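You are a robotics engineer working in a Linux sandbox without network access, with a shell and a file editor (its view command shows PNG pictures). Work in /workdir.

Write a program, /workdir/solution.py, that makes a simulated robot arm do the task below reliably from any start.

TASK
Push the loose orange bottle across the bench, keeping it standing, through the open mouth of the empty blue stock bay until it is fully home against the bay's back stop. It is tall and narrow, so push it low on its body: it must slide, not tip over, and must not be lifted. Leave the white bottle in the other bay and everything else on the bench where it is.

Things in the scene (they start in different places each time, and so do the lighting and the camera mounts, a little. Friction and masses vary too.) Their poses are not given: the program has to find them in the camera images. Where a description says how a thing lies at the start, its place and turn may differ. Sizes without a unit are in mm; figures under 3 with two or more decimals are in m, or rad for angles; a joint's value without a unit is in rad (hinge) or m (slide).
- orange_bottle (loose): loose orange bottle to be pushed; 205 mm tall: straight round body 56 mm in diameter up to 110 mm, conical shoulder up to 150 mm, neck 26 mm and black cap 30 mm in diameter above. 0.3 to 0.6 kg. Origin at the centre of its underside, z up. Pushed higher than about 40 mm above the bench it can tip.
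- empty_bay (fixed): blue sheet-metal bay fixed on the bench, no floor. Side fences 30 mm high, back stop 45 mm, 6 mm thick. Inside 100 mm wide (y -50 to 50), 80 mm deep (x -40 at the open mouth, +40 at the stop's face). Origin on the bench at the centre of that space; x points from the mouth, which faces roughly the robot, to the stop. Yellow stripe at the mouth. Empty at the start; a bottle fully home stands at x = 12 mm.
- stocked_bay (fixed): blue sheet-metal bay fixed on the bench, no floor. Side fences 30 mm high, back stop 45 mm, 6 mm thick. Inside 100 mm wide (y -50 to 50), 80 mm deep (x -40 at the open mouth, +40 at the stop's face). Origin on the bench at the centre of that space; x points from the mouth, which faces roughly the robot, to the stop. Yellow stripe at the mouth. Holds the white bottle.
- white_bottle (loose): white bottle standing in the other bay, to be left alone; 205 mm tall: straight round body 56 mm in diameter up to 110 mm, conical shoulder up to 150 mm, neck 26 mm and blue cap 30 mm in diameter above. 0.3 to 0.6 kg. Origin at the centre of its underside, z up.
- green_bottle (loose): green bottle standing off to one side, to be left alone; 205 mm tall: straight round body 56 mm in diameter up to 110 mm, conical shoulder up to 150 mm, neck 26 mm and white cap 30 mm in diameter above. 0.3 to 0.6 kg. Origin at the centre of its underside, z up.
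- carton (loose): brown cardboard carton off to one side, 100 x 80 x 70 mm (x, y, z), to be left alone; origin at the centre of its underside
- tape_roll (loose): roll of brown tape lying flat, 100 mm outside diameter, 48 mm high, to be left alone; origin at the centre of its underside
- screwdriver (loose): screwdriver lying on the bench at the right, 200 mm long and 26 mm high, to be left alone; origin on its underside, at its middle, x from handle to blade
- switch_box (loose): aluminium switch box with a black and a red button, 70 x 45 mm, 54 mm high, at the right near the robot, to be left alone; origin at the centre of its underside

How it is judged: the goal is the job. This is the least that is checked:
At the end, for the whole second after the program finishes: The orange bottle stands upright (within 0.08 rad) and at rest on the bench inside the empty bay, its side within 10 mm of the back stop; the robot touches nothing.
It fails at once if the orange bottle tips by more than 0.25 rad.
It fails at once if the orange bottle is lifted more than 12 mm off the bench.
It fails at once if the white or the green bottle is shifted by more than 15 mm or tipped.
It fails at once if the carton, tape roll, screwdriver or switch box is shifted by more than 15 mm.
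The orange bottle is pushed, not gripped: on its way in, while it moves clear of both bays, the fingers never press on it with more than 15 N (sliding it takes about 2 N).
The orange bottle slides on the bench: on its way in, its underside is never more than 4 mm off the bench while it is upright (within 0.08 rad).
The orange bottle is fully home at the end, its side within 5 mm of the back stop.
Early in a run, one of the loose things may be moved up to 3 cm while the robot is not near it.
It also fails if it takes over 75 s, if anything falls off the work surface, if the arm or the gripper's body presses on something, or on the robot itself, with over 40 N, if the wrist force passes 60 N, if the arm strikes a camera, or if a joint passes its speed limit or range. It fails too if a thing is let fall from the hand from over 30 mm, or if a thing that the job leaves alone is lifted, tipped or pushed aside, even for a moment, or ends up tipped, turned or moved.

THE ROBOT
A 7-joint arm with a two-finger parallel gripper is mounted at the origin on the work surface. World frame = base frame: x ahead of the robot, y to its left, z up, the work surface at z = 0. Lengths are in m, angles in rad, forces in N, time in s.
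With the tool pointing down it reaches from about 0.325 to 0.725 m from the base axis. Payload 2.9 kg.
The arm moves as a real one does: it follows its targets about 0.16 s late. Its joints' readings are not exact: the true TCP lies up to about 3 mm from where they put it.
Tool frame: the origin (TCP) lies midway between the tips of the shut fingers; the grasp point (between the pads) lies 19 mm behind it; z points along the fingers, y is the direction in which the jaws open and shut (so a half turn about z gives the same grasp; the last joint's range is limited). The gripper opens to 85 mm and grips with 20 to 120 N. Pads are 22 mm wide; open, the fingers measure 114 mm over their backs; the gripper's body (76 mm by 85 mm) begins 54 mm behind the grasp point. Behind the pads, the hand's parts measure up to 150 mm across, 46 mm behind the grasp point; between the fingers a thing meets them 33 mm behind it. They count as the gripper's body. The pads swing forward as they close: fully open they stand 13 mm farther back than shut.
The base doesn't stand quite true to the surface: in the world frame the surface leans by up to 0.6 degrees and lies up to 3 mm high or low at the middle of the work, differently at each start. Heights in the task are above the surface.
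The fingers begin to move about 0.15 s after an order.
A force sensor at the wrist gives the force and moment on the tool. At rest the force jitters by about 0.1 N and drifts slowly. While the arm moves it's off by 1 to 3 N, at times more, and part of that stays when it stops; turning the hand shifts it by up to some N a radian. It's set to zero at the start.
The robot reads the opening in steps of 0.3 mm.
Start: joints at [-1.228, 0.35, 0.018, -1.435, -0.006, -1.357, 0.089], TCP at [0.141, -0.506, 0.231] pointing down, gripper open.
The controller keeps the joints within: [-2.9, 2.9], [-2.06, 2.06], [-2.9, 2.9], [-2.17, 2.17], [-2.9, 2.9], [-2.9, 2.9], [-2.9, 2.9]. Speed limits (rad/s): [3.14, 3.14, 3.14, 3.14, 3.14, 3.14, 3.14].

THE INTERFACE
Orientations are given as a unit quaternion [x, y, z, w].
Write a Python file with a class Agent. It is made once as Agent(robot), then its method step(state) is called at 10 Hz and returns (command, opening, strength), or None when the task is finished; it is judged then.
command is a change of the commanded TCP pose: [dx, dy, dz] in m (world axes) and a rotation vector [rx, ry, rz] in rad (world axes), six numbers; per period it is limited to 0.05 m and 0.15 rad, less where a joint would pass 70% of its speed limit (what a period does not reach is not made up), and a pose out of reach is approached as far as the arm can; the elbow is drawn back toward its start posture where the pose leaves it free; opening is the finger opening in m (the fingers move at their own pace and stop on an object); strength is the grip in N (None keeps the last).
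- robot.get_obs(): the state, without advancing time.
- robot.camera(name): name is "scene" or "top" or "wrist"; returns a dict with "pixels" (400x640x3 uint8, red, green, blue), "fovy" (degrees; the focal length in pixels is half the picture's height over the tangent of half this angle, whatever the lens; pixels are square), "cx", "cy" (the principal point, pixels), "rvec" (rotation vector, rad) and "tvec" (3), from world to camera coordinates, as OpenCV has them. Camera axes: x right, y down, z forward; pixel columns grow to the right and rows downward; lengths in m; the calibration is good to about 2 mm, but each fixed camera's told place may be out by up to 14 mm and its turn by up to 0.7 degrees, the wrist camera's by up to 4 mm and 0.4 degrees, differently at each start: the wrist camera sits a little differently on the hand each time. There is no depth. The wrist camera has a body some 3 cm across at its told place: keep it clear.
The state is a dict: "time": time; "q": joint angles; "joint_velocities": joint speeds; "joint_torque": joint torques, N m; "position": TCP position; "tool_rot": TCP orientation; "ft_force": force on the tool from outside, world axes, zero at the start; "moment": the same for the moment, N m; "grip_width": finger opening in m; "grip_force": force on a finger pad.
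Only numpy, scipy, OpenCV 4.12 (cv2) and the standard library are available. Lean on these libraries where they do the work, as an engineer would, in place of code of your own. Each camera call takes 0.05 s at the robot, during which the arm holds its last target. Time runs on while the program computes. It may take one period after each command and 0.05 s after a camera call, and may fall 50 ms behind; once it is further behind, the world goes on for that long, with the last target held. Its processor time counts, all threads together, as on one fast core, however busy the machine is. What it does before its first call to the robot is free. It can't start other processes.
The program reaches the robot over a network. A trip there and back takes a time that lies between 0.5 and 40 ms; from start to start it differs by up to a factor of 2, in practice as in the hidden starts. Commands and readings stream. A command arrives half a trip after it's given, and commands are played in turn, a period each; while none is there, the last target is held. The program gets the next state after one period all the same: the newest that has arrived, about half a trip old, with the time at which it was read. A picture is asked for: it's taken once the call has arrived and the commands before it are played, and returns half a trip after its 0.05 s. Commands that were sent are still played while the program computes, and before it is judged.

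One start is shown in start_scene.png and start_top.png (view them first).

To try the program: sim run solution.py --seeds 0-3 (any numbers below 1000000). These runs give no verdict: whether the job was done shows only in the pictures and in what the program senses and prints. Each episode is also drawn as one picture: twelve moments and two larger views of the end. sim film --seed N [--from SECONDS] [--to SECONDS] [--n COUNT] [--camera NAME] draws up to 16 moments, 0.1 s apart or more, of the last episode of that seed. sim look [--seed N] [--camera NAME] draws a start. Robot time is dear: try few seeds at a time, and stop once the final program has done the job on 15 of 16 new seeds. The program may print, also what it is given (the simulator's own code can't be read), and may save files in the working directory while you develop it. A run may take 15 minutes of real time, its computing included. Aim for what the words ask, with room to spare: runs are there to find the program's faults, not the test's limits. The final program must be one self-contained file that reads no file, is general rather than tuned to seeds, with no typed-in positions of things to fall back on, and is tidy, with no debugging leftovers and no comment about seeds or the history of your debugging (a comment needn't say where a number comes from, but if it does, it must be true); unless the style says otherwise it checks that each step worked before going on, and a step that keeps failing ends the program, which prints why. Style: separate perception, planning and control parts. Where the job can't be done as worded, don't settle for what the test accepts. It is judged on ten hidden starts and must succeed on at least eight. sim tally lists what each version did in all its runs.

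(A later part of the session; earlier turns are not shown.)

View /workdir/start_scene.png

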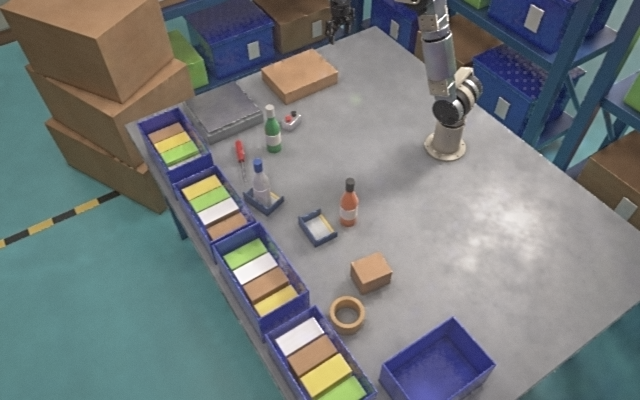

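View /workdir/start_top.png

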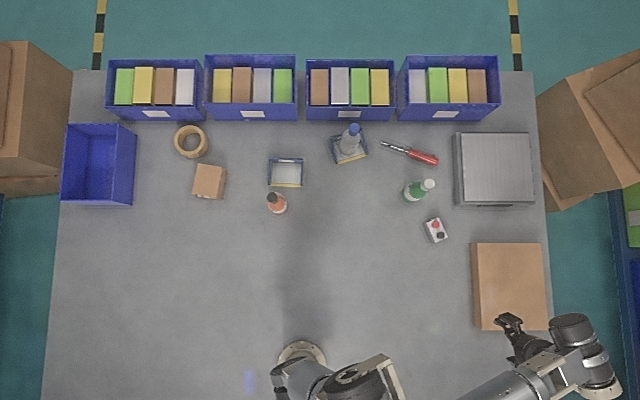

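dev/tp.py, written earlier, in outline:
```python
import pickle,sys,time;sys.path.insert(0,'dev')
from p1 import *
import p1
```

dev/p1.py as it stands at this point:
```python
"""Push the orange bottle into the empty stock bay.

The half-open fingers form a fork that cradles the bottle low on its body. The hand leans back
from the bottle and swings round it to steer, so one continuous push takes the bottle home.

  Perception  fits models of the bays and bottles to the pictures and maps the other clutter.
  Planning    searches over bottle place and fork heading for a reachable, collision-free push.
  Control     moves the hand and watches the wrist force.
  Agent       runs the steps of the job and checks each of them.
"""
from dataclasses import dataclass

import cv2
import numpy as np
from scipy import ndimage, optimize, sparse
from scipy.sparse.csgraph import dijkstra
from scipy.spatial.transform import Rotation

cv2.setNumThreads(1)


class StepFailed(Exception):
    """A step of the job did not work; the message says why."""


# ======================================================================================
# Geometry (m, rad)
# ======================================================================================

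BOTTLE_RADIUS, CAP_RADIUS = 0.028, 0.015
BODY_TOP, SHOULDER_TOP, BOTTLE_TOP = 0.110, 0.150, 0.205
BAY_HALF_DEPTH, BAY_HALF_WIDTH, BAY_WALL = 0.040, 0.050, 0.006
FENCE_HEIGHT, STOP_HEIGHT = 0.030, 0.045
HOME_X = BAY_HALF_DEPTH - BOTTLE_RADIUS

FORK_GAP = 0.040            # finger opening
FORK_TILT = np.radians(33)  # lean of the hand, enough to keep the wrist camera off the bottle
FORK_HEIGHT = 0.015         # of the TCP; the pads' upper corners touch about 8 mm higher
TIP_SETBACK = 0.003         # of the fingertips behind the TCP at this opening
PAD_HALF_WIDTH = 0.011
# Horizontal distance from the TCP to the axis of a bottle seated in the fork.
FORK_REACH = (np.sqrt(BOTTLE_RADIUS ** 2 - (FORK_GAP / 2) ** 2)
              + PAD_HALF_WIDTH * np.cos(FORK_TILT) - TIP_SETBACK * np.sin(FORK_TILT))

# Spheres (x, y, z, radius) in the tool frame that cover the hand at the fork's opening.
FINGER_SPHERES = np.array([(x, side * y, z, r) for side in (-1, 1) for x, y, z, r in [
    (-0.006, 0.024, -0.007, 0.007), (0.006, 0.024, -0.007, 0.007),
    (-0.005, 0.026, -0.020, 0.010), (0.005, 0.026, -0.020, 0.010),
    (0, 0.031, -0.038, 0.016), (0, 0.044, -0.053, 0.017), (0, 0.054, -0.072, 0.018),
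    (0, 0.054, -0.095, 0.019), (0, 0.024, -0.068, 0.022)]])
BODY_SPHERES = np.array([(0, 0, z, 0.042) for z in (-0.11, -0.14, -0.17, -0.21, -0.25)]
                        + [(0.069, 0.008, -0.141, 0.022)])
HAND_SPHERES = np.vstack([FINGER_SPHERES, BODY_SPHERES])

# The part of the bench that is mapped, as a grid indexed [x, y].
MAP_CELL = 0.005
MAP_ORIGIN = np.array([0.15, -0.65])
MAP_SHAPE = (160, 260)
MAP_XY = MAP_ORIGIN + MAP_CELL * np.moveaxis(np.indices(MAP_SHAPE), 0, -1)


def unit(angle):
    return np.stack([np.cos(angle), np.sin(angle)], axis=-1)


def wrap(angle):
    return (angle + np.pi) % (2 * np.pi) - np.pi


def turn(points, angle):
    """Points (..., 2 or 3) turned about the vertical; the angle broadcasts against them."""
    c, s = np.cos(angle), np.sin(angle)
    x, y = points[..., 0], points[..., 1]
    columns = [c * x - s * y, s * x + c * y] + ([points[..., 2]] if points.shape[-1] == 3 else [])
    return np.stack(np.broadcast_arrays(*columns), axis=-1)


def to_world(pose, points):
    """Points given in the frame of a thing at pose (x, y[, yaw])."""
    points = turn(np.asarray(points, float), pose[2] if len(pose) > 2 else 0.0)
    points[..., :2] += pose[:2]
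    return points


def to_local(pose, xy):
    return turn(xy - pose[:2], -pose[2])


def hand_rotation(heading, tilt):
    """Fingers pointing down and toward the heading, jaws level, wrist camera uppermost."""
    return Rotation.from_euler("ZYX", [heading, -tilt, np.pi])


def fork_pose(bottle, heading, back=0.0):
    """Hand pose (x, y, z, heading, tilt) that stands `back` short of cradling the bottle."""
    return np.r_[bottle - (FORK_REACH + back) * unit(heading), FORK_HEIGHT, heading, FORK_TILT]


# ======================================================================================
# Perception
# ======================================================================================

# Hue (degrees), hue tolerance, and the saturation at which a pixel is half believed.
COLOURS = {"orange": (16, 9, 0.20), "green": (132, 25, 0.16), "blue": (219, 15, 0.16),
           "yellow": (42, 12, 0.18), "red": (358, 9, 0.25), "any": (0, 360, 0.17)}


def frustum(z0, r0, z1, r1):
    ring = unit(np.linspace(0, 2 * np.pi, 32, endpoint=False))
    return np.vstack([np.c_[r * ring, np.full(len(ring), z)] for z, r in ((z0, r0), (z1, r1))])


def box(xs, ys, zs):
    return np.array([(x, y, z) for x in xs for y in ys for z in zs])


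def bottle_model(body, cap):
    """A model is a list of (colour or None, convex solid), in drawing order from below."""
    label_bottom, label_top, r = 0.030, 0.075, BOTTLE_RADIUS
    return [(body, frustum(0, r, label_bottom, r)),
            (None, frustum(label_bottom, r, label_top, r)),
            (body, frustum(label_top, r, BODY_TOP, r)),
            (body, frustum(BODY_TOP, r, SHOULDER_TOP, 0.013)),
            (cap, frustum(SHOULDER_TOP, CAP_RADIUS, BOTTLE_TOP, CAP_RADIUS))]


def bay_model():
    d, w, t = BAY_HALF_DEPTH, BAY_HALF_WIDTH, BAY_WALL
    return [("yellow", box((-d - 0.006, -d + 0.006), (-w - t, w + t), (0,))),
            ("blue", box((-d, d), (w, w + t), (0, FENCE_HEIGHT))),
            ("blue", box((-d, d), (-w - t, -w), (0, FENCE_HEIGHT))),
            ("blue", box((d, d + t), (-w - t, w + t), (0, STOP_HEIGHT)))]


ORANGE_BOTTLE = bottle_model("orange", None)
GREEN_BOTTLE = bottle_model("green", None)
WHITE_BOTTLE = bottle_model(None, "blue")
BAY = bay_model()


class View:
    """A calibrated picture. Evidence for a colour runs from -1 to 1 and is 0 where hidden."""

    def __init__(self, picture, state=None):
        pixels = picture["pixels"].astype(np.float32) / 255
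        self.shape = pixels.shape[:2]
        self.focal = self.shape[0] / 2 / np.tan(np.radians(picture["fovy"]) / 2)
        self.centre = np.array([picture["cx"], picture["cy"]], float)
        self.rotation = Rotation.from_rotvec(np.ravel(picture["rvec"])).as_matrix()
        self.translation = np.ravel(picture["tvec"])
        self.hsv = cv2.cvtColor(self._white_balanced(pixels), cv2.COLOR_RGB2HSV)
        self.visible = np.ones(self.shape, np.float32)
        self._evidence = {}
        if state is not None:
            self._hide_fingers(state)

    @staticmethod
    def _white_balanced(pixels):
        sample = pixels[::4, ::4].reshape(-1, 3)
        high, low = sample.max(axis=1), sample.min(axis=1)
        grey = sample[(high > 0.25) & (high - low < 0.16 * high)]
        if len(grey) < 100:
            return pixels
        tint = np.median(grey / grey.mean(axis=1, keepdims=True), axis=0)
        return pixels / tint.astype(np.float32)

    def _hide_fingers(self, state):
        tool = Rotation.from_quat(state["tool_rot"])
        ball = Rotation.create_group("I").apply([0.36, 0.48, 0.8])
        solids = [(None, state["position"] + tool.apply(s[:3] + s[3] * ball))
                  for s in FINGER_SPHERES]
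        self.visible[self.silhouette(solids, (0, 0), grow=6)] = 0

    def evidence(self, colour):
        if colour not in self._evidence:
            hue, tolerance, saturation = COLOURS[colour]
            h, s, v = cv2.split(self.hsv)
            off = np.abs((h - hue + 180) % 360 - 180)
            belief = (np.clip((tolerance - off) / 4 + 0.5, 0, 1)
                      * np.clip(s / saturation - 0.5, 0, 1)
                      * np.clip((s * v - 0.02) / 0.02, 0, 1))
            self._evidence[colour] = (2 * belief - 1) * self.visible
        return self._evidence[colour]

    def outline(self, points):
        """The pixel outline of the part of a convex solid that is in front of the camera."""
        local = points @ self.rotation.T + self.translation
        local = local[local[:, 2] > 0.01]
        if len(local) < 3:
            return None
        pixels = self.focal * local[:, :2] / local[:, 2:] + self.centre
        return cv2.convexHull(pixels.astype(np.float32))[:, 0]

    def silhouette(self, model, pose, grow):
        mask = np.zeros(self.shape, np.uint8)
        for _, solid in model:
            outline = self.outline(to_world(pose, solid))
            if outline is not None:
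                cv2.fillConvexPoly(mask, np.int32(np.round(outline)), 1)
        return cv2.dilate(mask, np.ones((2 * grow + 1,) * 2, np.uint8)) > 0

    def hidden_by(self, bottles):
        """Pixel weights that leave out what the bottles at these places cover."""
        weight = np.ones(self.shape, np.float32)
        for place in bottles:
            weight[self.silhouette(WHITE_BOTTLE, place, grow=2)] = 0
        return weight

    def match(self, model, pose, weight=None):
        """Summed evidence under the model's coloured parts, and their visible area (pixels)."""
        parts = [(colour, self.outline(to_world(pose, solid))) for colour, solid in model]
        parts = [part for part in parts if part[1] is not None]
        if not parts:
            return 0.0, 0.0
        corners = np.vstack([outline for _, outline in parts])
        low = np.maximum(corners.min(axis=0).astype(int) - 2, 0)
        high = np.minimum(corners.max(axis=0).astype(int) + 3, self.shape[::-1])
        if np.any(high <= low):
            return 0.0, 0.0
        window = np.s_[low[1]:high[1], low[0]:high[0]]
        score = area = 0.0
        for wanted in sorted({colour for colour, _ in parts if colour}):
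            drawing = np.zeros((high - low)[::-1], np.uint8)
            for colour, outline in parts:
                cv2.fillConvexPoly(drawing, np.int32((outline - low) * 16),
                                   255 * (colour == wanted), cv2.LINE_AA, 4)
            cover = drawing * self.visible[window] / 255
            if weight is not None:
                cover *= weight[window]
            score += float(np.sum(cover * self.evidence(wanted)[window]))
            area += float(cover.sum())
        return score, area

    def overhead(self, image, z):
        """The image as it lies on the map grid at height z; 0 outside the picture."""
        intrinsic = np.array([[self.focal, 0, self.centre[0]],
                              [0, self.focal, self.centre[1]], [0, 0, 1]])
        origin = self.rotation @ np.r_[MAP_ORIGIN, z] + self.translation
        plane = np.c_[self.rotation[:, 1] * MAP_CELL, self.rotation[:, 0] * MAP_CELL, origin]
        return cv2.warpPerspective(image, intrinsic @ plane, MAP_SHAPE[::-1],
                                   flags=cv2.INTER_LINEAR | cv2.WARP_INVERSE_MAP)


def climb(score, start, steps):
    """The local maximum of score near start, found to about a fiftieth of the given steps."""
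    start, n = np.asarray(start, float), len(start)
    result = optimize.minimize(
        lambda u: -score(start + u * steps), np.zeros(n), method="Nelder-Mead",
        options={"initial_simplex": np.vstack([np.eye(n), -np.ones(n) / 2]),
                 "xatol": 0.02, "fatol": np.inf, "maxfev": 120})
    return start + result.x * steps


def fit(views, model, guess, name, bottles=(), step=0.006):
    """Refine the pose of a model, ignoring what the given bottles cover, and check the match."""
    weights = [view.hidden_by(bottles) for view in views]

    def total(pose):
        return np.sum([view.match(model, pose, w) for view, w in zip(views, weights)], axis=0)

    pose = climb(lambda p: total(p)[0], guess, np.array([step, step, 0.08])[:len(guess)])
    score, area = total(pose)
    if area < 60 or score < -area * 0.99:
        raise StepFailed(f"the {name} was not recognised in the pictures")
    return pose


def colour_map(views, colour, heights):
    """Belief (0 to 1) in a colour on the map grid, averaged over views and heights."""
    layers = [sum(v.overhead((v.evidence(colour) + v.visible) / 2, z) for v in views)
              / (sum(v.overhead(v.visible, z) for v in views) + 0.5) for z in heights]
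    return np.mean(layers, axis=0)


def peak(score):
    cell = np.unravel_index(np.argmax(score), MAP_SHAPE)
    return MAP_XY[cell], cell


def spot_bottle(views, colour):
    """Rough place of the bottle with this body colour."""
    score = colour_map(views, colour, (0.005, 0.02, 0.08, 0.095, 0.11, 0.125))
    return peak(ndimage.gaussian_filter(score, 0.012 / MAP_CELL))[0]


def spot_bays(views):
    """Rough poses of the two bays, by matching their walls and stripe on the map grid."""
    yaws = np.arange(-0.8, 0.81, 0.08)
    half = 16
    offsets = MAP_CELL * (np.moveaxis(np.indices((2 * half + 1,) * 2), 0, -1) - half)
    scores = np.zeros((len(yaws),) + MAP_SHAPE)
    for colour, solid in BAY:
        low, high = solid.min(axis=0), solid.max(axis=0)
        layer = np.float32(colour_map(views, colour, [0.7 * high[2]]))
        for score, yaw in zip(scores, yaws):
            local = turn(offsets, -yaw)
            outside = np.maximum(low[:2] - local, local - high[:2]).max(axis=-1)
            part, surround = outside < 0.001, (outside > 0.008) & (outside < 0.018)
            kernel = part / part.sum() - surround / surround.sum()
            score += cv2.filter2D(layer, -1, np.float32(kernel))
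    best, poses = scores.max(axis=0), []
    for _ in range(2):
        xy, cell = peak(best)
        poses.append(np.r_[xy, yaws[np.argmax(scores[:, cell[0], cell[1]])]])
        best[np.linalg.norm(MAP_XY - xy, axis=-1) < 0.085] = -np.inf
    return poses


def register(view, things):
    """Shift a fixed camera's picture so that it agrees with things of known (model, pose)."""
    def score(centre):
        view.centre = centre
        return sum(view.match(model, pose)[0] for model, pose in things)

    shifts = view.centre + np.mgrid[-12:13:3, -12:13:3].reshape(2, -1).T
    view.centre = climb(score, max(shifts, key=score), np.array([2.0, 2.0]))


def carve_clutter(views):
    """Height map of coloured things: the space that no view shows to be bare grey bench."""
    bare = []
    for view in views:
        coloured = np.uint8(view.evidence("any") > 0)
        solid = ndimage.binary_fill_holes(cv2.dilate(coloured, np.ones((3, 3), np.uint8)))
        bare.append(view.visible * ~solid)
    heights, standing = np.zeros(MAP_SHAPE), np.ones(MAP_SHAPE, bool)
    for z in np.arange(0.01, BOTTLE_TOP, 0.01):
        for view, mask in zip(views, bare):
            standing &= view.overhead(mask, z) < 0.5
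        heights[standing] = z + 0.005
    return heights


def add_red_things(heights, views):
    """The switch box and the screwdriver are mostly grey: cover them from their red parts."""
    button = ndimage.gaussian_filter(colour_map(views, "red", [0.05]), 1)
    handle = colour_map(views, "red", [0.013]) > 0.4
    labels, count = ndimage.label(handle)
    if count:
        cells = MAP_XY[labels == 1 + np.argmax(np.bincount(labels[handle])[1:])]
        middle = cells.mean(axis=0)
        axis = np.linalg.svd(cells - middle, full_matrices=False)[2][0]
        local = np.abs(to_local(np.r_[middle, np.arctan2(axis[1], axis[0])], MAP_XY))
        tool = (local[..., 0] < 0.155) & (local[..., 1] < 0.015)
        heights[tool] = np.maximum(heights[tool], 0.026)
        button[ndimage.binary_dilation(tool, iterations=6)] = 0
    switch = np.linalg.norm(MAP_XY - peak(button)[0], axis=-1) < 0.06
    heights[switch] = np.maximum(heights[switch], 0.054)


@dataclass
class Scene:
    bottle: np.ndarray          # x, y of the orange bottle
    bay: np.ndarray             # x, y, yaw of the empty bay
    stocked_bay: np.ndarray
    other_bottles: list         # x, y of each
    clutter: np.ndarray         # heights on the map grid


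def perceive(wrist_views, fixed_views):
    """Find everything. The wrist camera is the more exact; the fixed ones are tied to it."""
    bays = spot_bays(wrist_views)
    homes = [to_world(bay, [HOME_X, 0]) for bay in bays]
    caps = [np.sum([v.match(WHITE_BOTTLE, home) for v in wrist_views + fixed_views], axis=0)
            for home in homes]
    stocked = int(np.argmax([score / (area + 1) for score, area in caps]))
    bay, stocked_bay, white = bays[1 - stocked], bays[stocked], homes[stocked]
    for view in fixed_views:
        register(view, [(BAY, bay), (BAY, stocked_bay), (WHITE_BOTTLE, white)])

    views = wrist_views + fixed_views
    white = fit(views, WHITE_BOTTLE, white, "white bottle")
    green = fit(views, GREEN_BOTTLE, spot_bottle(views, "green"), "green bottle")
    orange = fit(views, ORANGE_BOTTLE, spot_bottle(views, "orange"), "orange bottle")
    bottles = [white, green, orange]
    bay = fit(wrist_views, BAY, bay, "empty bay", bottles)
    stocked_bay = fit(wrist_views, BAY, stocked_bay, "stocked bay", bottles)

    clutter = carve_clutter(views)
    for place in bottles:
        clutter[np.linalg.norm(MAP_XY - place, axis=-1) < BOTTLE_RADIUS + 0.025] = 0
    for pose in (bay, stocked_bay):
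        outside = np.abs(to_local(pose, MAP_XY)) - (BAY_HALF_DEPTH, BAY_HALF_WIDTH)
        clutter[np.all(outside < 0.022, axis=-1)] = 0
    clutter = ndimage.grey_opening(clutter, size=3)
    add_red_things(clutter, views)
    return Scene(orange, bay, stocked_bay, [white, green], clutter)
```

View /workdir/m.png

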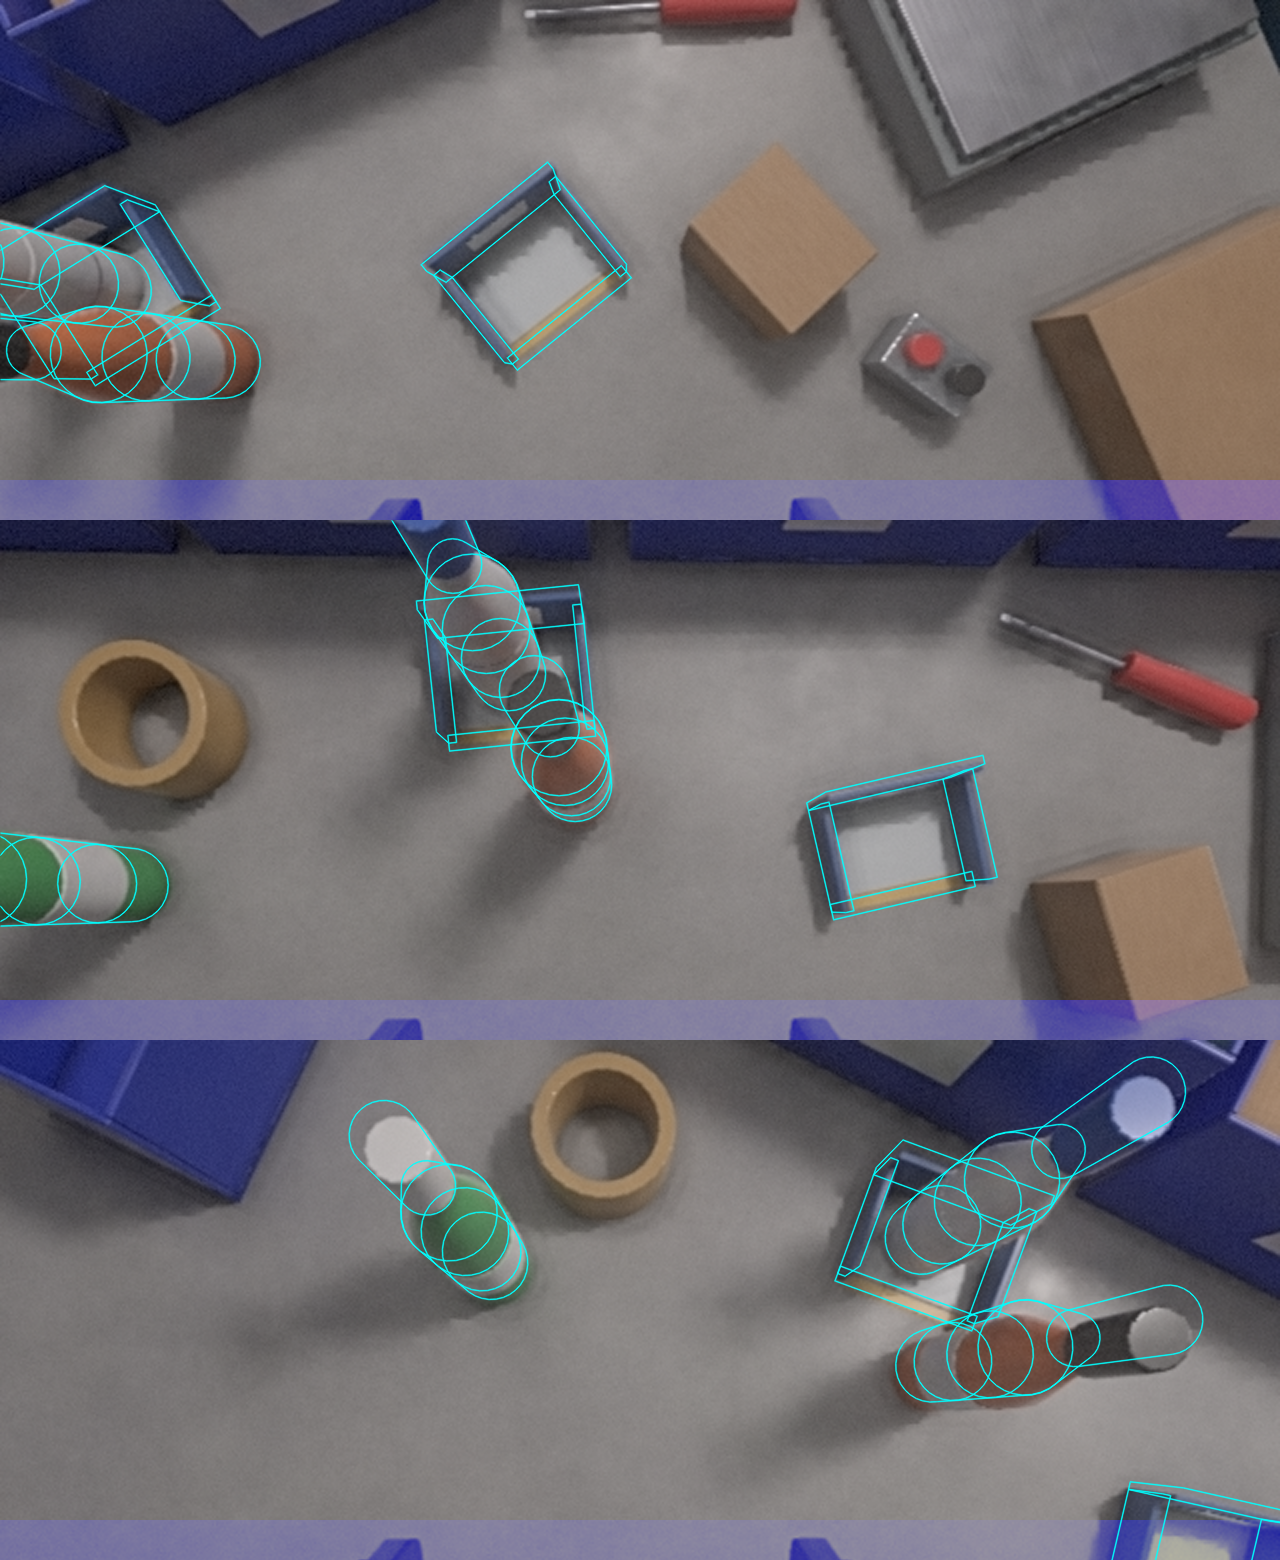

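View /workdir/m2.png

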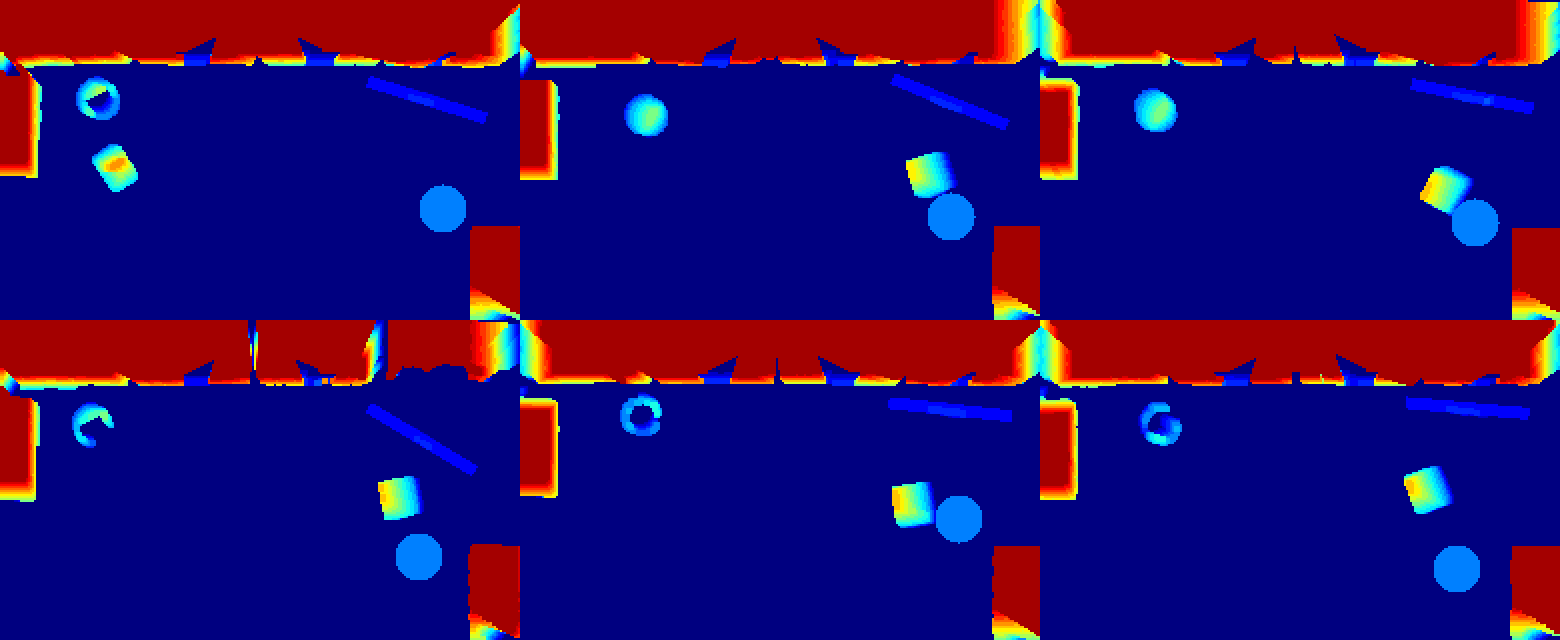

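```bash
cd /workdir; cat > dev/ba.py <<'E'
from tp import *
from scipy.optimize import least_squares
R=Rotation
sift=cv2.SIFT_create(contrastThreshold=0.012);obs=[]
S=['sv9','sv14','sv16','sv25','sv13','sv3','probe']
for si,s in enumerate(S):
    log,pics=pickle.load(open(f'dev/data/{s}.pkl','rb'));V=[]
    for st,c in pics[:5 if s=='probe' else 4]:
        c=c['wrist'];m=np.zeros((400,640),np.uint8);m[:235]=1
        k,d=sift.detectAndCompute(cv2.cvtColor(c['pixels'],cv2.COLOR_RGB2GRAY),m);V.append((View(c),np.array([p.pt for p in k])-.25,d))
    for i in range(len(V)):
        for j in range(i):
            for a,b in cv2.BFMatcher().knnMatch(V[i][2],V[j][2],k=2):
                if a.distance<.75*b.distance:
                    vi,vj=V[i][0],V[j][0]
                    obs.append((si,(V[i][1][a.queryIdx]-vi.centre)/vi.focal,(V[j][1][a.trainIdx]-vj.centre)/vj.focal,vi.rotation,vj.rotation,vi.translation,vj.translation))
si,ua,ub,Ra,Rb,ta,tb=map(np.array,zip(*obs))
def res(x,mode):
    g=x[:6]*mode;m=x[6:].reshape(-1,6)[si];dR=R.from_rotvec(m[:,:3]*.003+g[3:6])
    out=[]
    for u,Rm,t in((ua,Ra,ta),(ub,Rb,tb)):
        r2=(u**2).sum(1,keepdims=True);d=np.c_[u*(1+g[0]+g[1]*r2+g[2]*r2**2),np.ones(len(u))]
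        d=np.einsum('nji,nj->ni',Rm,dR.apply(d));out+=[d/np.linalg.norm(d,axis=1,keepdims=True),np.einsum('nji,nj->ni',Rm,m[:,3:]*.002-t)]
    da,ca,db,cb=out;n=np.cross(da,db);n/=np.linalg.norm(n,axis=1,keepdims=True)
    return np.r_[((ca-cb)*n).sum(1)*1000,x[6:]*.7]
x0=np.zeros(6+6*len(S));ok=np.abs(res(x0,np.zeros(6))[:len(si)])<15
si,ua,ub,Ra,Rb,ta,tb=[a[ok] for a in(si,ua,ub,Ra,Rb,ta,tb)];print(np.bincount(si))
for mode in([0,0,0,0,0,0],[1,0,0,0,0,0],[0,1,0,0,0,0],[1,1,0,0,0,0],[1,1,1,0,0,0],[0,0,0,1,1,1],[1,1,0,1,1,1]):
    r=least_squares(res,x0,args=(np.array(mode),),loss='cauchy',f_scale=1.,x_scale=np.r_[np.ones(6)*.01,np.ones(6*len(S))]);print(mode,round(r.cost,1),r.x[:6]*mode,np.median(np.abs(r.fun[:len(si)])))
print(r.x[6:].reshape(-1,6))
E
python3 dev/ba.py
```

```text
[35 25 28 43 27 29 81]
[0, 0, 0, 0, 0, 0] 248.3 [0. 0. 0. 0. 0. 0.] 1.442013344985949
[1, 0, 0, 0, 0, 0] 248.1 [ 0.0053  0.     -0.     -0.      0.     -0.    ] 1.441321710665282
[0, 1, 0, 0, 0, 0] 248.0 [-0.     0.003  0.    -0.    -0.     0.   ] 1.5226356961754348
[1, 1, 0, 0, 0, 0] 247.7 [ 0.0056  0.0027  0.     -0.      0.     -0.    ] 1.5423357184127546
[1, 1, 1, 0, 0, 0] 247.1 [ 0.0067 -0.0097  0.0107  0.     -0.     -0.    ] 1.4812015068371855
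[0, 0, 0, 1, 1, 1] 245.3 [ 0.     -0.      0.      0.0049  0.0103 -0.0029] 1.4318062541679195
[1, 1, 0, 1, 1, 1] 244.9 [-0.0083 -0.0023 -0.     -0.0036  0.01   -0.0029] 1.4206277129430438
[[-0.3946  0.0141  0.6001 -0.9888  0.2267 -0.0717]
 [ 0.1381  0.0834 -0.2678  0.5036 -0.1681  0.4389]
 [ 0.0631 -0.6567 -0.7523  0.8906  0.29   -0.2008]
 [ 0.1031  0.9171 -0.4581  0.6158  0.2139 -0.0445]
 [ 0.3809  0.5705  1.2728 -0.5291 -0.2302  0.4789]
 [-4.3912 -0.1848 -0.9803  0.8443  0.2446 -0.1691]
 [ 0.1301 -3.3568  1.2773  1.3136 -1.5101  0.4981]]
```

```bash
cd /workdir; cat > dev/t4.py <<'E'
from tp import *
def up(m,dz): return [(c,s+[0,0,dz]) for c,s in m]
out=[]
for s in (9,14,16,25,13,3):
    log,pics=pickle.load(open(f'dev/data/sv{s}.pkl','rb'))
    W=[View(c['wrist']) for st,c in pics[1:4]]
    for w in W: w.visible[240:]=0
    F=[View(p) for p in [pics[0][1]['top'],pics[2][1]['scene']]];sc=perceive(W,F)
    B=sc.other_bottles+[sc.bottle];w=[v.hidden_by(B) for v in W];o=[]
    for m,p in((BAY,sc.bay),(BAY,sc.stocked_bay),(WHITE_BOTTLE,B[0]),(GREEN_BOTTLE,B[1]),(ORANGE_BOTTLE,B[2])):
        f=lambda x:sum(v.match(up(m,x[0]),x[1:],k if m is BAY else None)[0] for v,k in zip(W,w))
        x=np.r_[0,p]
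        for _ in range(2):x=climb(f,x,np.array([.006,.006,.006,.08])[:len(x)])
        o.append(np.round((x-np.r_[0,p])[:3]*1000,1))
    print(s,*o)
    if s==14:
        for k in range(3):
            v=W[k];c=pics[k+1][1]['wrist']
            def tri(px): 
                d=v.rotation.T@np.r_[(np.array(px)-v.centre)/v.focal,1];return -v.rotation.T@v.translation,d
            if k==1:a=tri((266.5,91))
            if k==2:b=tri((579.5,148.5))
            print(-v.rotation.T@v.translation, pics[k+1][0]['position'],np.abs(pics[k+1][0]['joint_velocities']).max())
        t=np.linalg.lstsq(np.c_[a[1],-b[1]],b[0]-a[0],rcond=None)[0];print(a[0]+t[0]*a[1],b[0]+t[1]*b[1])
E
python3 dev/t4.py
```

```text
9 [-3.2  0.8 -0.2] [-1.5  0.5  0.2] [10.6 -0.6  0. ] [ 4.2 -1.2  2.1] [13.5  0.3 -0.7]
14 [-2.1  0.5 -0.3] [ 2.2 -0.9 -0.5] [ 3.1  0.2 -0.4] [15.1 -0.6 -6. ] [ 9.6 -2.3 -0.4]
[ 0.4704 -0.2356  0.4683] [ 0.4469 -0.2167  0.3142] 0.09819697425501143
[ 0.5273 -0.0063  0.469 ] [0.4976 0.0003 0.3131] 0.11623693960179526
[0.477  0.2247 0.4688] [0.4472 0.2176 0.313 ] 0.12733190120754784
[0.6141 0.0336 0.2056] [0.6111 0.033  0.2045]
16 [ 3.9 -1.   1.2] [ 4.3 -1.3 -1. ] [24.6 -5.1  2. ] [11.7  0.4 -4.3] [17.4 -4.2 -2.5]
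25 [ 2.  -0.3 -0.8] [ 0.3 -0.3 -0. ] [-0.3  0.   0. ] [10.8 -2.  -3.5] [22.  -7.7  5.2]
13 [-2.9  0.2 -0.2] [ 2.4 -0.6 -0.2] [-0.7  0.1  0. ] [ 3.1  0.8 -0.5] [12.  0.  0.]
3 [-5.1  1.9 -1. ] [ 2.2 -0.3 -0. ] [-2.6  1.   0.1] [12.6 -0.8 -5. ] [ 9.  -0.7  0.8]
```

```bash
cd /workdir; cat > dev/t4.py <<'E'
from tp import *
out=[]
for s,k,n in ((14,0,'o'),(25,0,'o'),(16,1,'g'),(9,1,'g'),(3,1,'o'),(13,2,'o')):
    log,pics=pickle.load(open(f'dev/data/sv{s}.pkl','rb'))
    W=[View(c['wrist']) for st,c in pics[1:4]]
    for w in W: w.visible[240:]=0
    F=[View(p) for p in [pics[0][1]['top'],pics[2][1]['scene']]];sc=perceive(W,F)
    p=sc.bottle if n=='o' else sc.other_bottles[1];col='orange' if n=='o' else 'green'
    def model(x):
        r=.028
        return [(col,frustum(0,r,x[0],r)),(None,frustum(x[0],r,x[1],r)),(col,frustum(x[1],r,x[2],r)),(col,frustum(x[2],r,.15,.013)),(None,frustum(x[3],.015,.205,.015))]
    V=W[1:] if s==25 else W
    x=np.r_[.03,.075,.11,.15,p]
    for _ in range(5):x=climb(lambda x:sum(v.match(model(x),x[4:])[0] for v in V),x,np.ones(6)*.005)
    print(s,x[:4],x[4:]-p)
    v=W[k];v.visible[:]=1;v._evidence={};pix=pics[k+1][1]['wrist']['pixels'];u=v.outline(to_world(x[4:],frustum(.1,.01,.11,.01))).mean(0)*2
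    e=np.uint8(np.dstack([v.evidence(col)]*3)*127+127)
    out.append(np.vstack([cv2.getRectSubPix(draw(v,i,[(model(x),x[4:])]),(320,240),(float(u[0]),float(u[1]))) for i in (pix,e)]))
cv2.imwrite('m.png',cv2.resize(np.vstack([np.hstack(out[:3]),np.hstack(out[3:])]),None,fx=1.5,fy=1.5)[...,::-1])
E
python3 dev/t4.py
```

View /workdir/m.png

```text
14 [0.0381 0.0935 0.0939 0.1686] [-0.0029 -0.0009]
25 [0.0344 0.0854 0.0878 0.1655] [-0.0004 -0.0025]
16 [0.0395 0.0932 0.0932 0.1673] [ 0.0016 -0.0032]
9 [0.0332 0.0867 0.0868 0.1625] [0.0015 0.0034]
3 [0.0395 0.0954 0.0912 0.1677] [-0.001   0.0008]
13 [0.055 0.075 0.11  0.15 ] [0. 0.]
```

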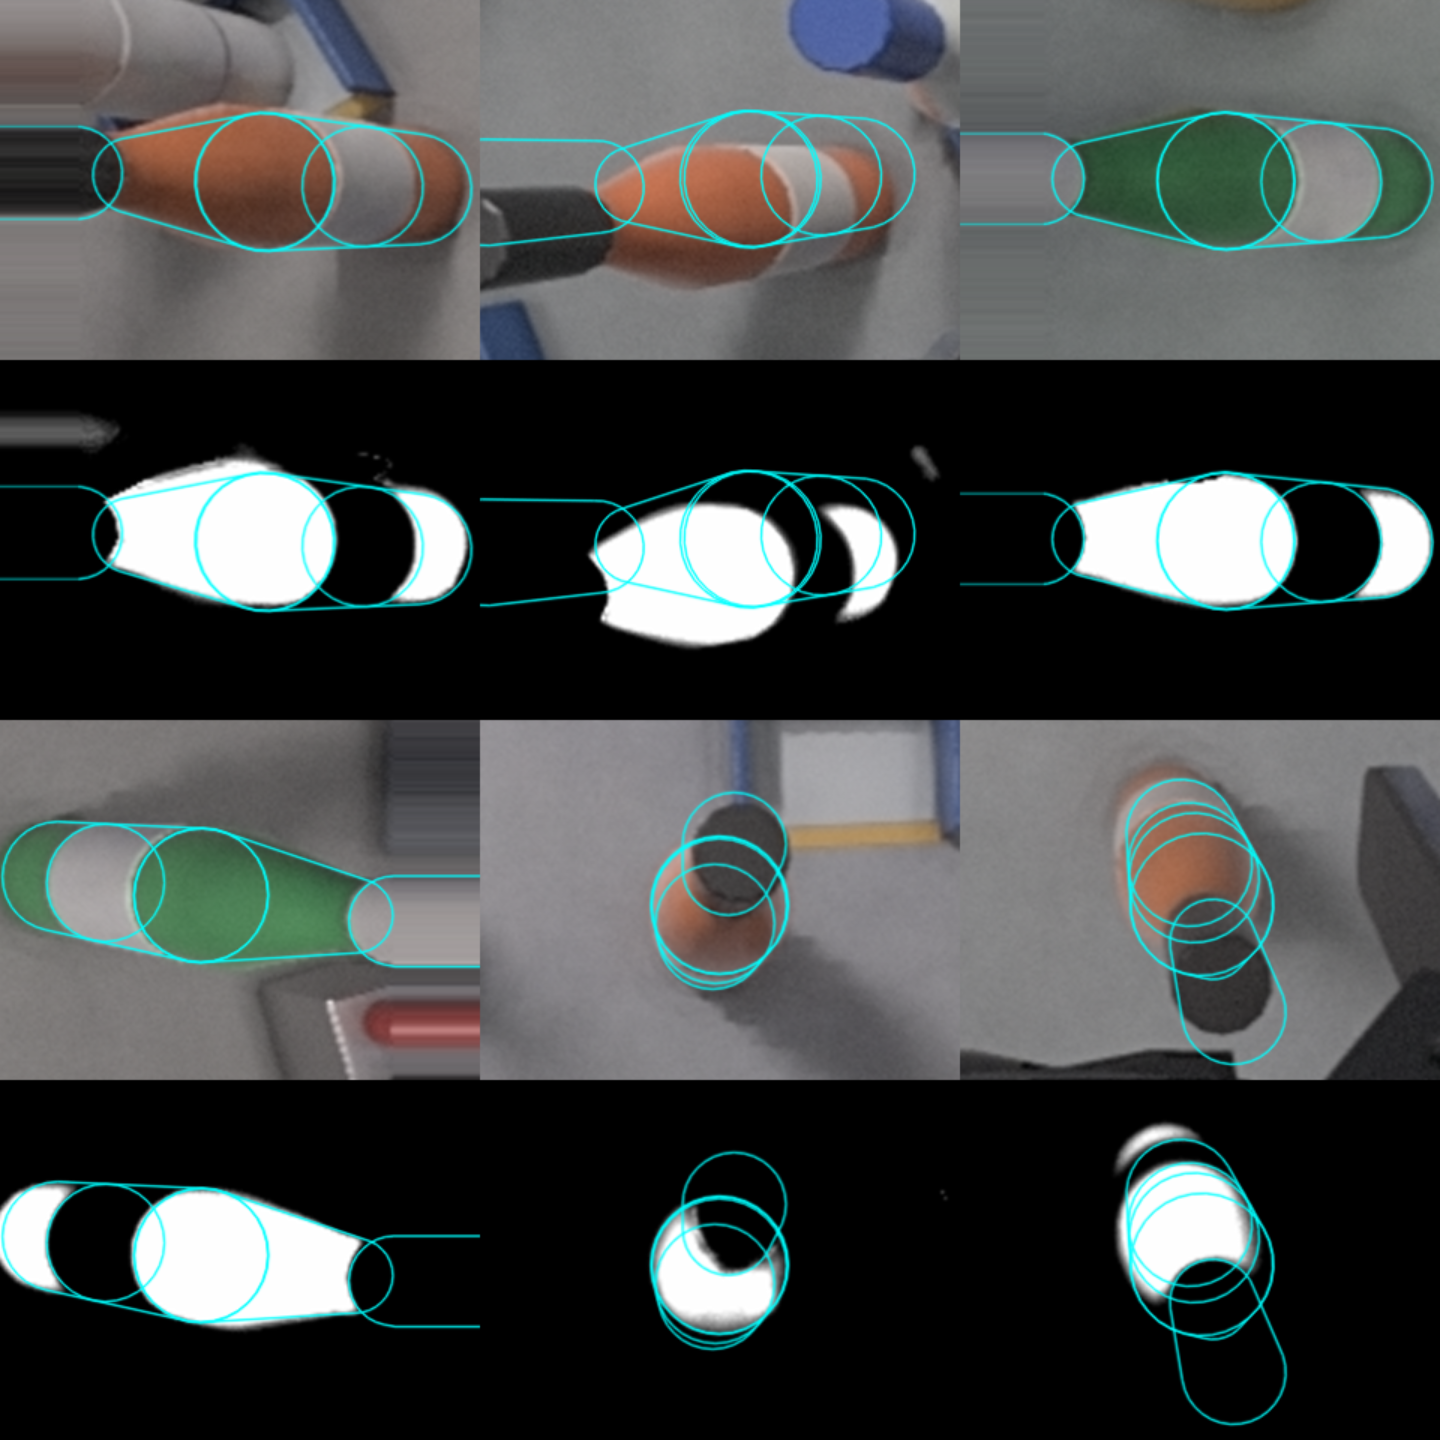

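```bash
cd /workdir; python3 - <<'E'
s=open('dev/p1.py').read()
s=s.replace("label_bottom, label_top, r = 0.030, 0.075, BOTTLE_RADIUS","label_bottom, label_top, cap_bottom, r = 0.035, 0.085, 0.162, BOTTLE_RADIUS")
s=s.replace("(None, frustum(label_bottom, r, label_top, r))","(None, frustum(label_bottom, r + 0.0005, label_top, r + 0.0005))")
s=s.replace("            (cap, frustum(SHOULDER_TOP, CAP","            (body, frustum(SHOULDER_TOP, 0.013, cap_bottom, 0.013)),\n            (cap, frustum(cap_bottom, CAP")
s=s.replace('''        score = area = 0.0
''','''        size = high - low
        zoom = int(np.clip(300 / size.max(), 1, 4))
        score = area = 0.0
''')
s=s.replace('''np.zeros((high - low)[::-1], np.uint8)''','np.zeros(zoom * size[::-1], np.uint8)')
s=s.replace('''                cv2.fillConvexPoly(drawing, np.int32((outline - low) * 16),
                                   255 * (colour == wanted), cv2.LINE_AA, 4)
            cover = drawing * self.visible[window] / 255
''','''                polygon = np.int32(((outline - low + 0.5) * zoom - 0.5) * 16)
                cv2.fillConvexPoly(drawing, polygon, 255 * (colour == wanted), shift=4)
            drawing = cv2.resize(drawing, size, interpolation=cv2.INTER_AREA)
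            cover = drawing * self.visible[window] / 255
''')
s=s.replace('"blue": (219, 15, 0.16)','"blue": (223, 13, 0.15)').replace('(16, 9, 0.20)','(16, 9, 0.19)').replace('(42, 12, 0.18)','(40, 12, 0.17)')
s=s.replace("box((-d - 0.006, -d + 0.006), (-w - t, w + t), (0,))","box((-d - 0.005, -d + 0.005), (-w - t, w + t), (0,))")
open('dev/p1.py','w').write(s)
E
python3 dev/tp.py;cat > dev/t4.py <<'E'
from tp import *
for s in (9,14,16,25,13,3):
    log,pics=pickle.load(open(f'dev/data/sv{s}.pkl','rb'))
    W=[View(c['wrist']) for st,c in pics[1:4]]
    for w in W: w.visible[240:]=0
    F=[View(p) for p in [pics[0][1]['top'],pics[2][1]['scene']]];sc=perceive(W,F)
    B=sc.other_bottles+[sc.bottle];w=[v.hidden_by(B) for v in W]
    model=lambda x:[('yellow',box(x[:2],(-x[2],x[2]),(0,)))]+BAY[1:]
    x=np.r_[-.045,-.035,.055,sc.bay]
    for _ in range(4):x=climb(lambda x:sum(v.match(model(x),x[3:],k)[0] for v,k in zip(W,w)),x,np.r_[np.ones(5)*.004,.03])
    print(s,x[:3],x[3:]-sc.bay)
E
python3 dev/t4.py; sim film --seed 25 --from 3.4 --to 5.4 --n 12 --camera scene
```

```text
9 2.44 [0.5127 0.1357] [ 0.5546 -0.0088  0.1632] [0.6837 0.0694 0.0584] [ 0.0057 -0.0008] [ 0.487  -0.3312] [array([-1.428 , -3.4285]), array([4.515 , 2.8953])]
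      |  [ 1.8 -0.4 -5. ] 0.53  |  -  |  [ 3.2 -0.4] 0.41
      |  [ 0.4 -0.5 -3.6] 0.63  |  [1.2 1.3] 0.61  |  [-1.4  0.9] 0.89
      |  [-4.2  1.1 -3.8] 0.63  |  [-0.5 -1.2] 0.62  |  -
      |  [ 0.6 -0.6 -3.4] 0.54  |  [-14.8  -3.9] 0.38  |  [4.3 1.8] 0.34
      |  [ 2.2 -1.6 50.5] 0.68  |  [ 2.2 -4.9] 0.58  |  [ 6.7 -1.2] 0.78
14 2.69 [0.6176 0.0331] [ 0.5741 -0.2088  0.2154] [0.6965 0.0781 0.1003] [0.0074 0.0058] [0.5426 0.3683] [array([-3.5286,  0.6723]), array([1.4398, 4.3644])]
      |  [ 3.3  0.1 -0.7] 0.48  |  [3.5 3. ] 0.91  |  -
      |  [-1.5  0.6  5.2] 0.56  |  [-1.  -0.5] 0.55  |  [1.1 5. ] 0.92
      |  [-5.7 -0.4 33.7] 0.77  |  [-4.8 -3. ] 0.71  |  [-0.9 -1.2] 0.53
      |  [ 2.  -1.8  5.3] 0.42  |  [-20.    5.7] 0.37  |  [-3.1 -0.3] 0.51
      |  [ 2.3 -1.  27.2] 0.42  |  [-2.7 -2.4] 0.70  |  [-3.4 -3.6] 0.39
16 2.78 [0.6196 0.1064] [ 0.6221 -0.2609 -0.091 ] [0.6849 0.0164 0.1603] [ 0.0087 -0.0099] [0.5328 0.304 ] [array([3.819 , 2.0692]), array([3.0487, 6.3657])]
      |  [ 1.8  1.3 -4.8] 0.55  |  [4.9 7.4] 0.97  |  -
      |  [-2.7 -0.4 -0.5] 0.48  |  [-0.4  0.7] 0.82  |  [0.7 2.2] 0.74
      |  [-9.3 -1.5  2.5] 0.87  |  [-3.6 -4.6] 0.77  |  [-1.2 -4.1] 0.15
      |  [ 1.4  0.6 21.6] 0.44  |  [ 7.1 17.3] 0.62  |  [ 0.2 -2.7] 0.29
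      |  [  2.3   0.7 -51.8] 0.10  |  [-0.6 -5.7] 0.67  |  [ 1.5 -9.4] 0.27
25 2.58 [ 0.5636 -0.0128] [ 0.5364  0.2221 -0.0914] [ 0.5586 -0.1312  0.0417] [0.0059 0.0046] [0.5926 0.3305] [array([2.5396, 3.9262]), array([ 2.9951, -2.6943])]
      |  -  |  [-6.5 14. ] 0.89  |  -
      |  [ 1.1  0.7 -0.4] 0.82  |  [ 5.8 -2.3] 0.62  |  [1.9 4.7] 0.81
      |  [-2.5 -1.5 -1.6] 0.59  |  [-0.4 -2.3] 0.81  |  [-0.4 -0.8] 0.48
      |  [ 0.2 -3.1  1.2] -0.03  |  [-7.9 11.5] 0.25  |  [-0.7 -2.9] 0.14
      |  [ 1.1 -0.7 50. ] 0.12  |  [ 3.6 -2.9] 0.86  |  [ 1.6 -5. ] 0.42
13 2.55 [0.3945 0.1428] [ 0.5468 -0.0885 -0.1505] [ 0.6516  0.2075 -0.2392] [ 0.0093 -0.0068] [0.4651 0.3588] [array([-3.5261, -3.6421]), array([2.6214, 0.0768])]
      |  [ 2.   0.3 -8.8] 0.41  |  -  |  -
      |  [-0.8 -0.1 -3.9] 0.63  |  -  |  [0.8 3.3] 0.83
      |  [-6.1  1.3  8.7] 0.46  |  -  |  [ 2.6 -0.9] -0.09
      |  [-1.4 -3.4 11.1] 0.15  |  [ 6.2 32.4] 0.21  |  [ 1.3 -0.8] -0.36
      |  [-0.2 -2.1  1.1] 0.62  |  [ 0.3 -0.2] 0.87  |  [ 1.2 -7.7] 0.51
3 2.68 [ 0.5846 -0.0255] [ 0.6742 -0.0915  0.0632] [ 0.618   0.1862 -0.005 ] [ 0.0033 -0.0048] [0.5441 0.3226] [array([ 3.7633, -0.0729]), array([-0.9887, -0.0968])]
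      |  [  2.1  -0.8 -17.8] 0.53  |  [3.1 2.7] 0.79  |  -
      |  [ -2.8  -0.3 -12.4] 0.54  |  [ 1.4 -1.6] 0.52  |  [1.2 2.8] 0.78
      |  [ -9.6   2.9 -15.8] 0.34  |  [-4.3 -0.9] 0.85  |  [-1.6 -2.7] 0.33
      |  [ 2.2 -1.   5.6] 0.46  |  [-17.    8.4] 0.32  |  [-0.3 -0.2] 0.14
      |  [  2.2   0.4 -13.9] 0.72  |  [ 1.8 -2.4] 0.86  |  [ 1.9 -5.3] 0.69
9 [-0.0426 -0.0316  0.0551] [-0.0013 -0.0003  0.0058]
14 [-0.0398 -0.029   0.0571] [-0.0022 -0.0004  0.0023]
16 [-0.0435 -0.0312  0.0554] [-0.0007  0.0001 -0.0078]
25 [-0.0433 -0.031   0.0544] [-0.0011 -0.      0.0008]
13 [-0.0419 -0.0308  0.0552] [-0.0022  0.0001  0.0028]
3 [-0.0406 -0.0288  0.0559] [-0.0032 -0.     -0.0196]
picture: /workdir/pics/part_0_25.png
```

View /workdir/pics/part_0_25.png

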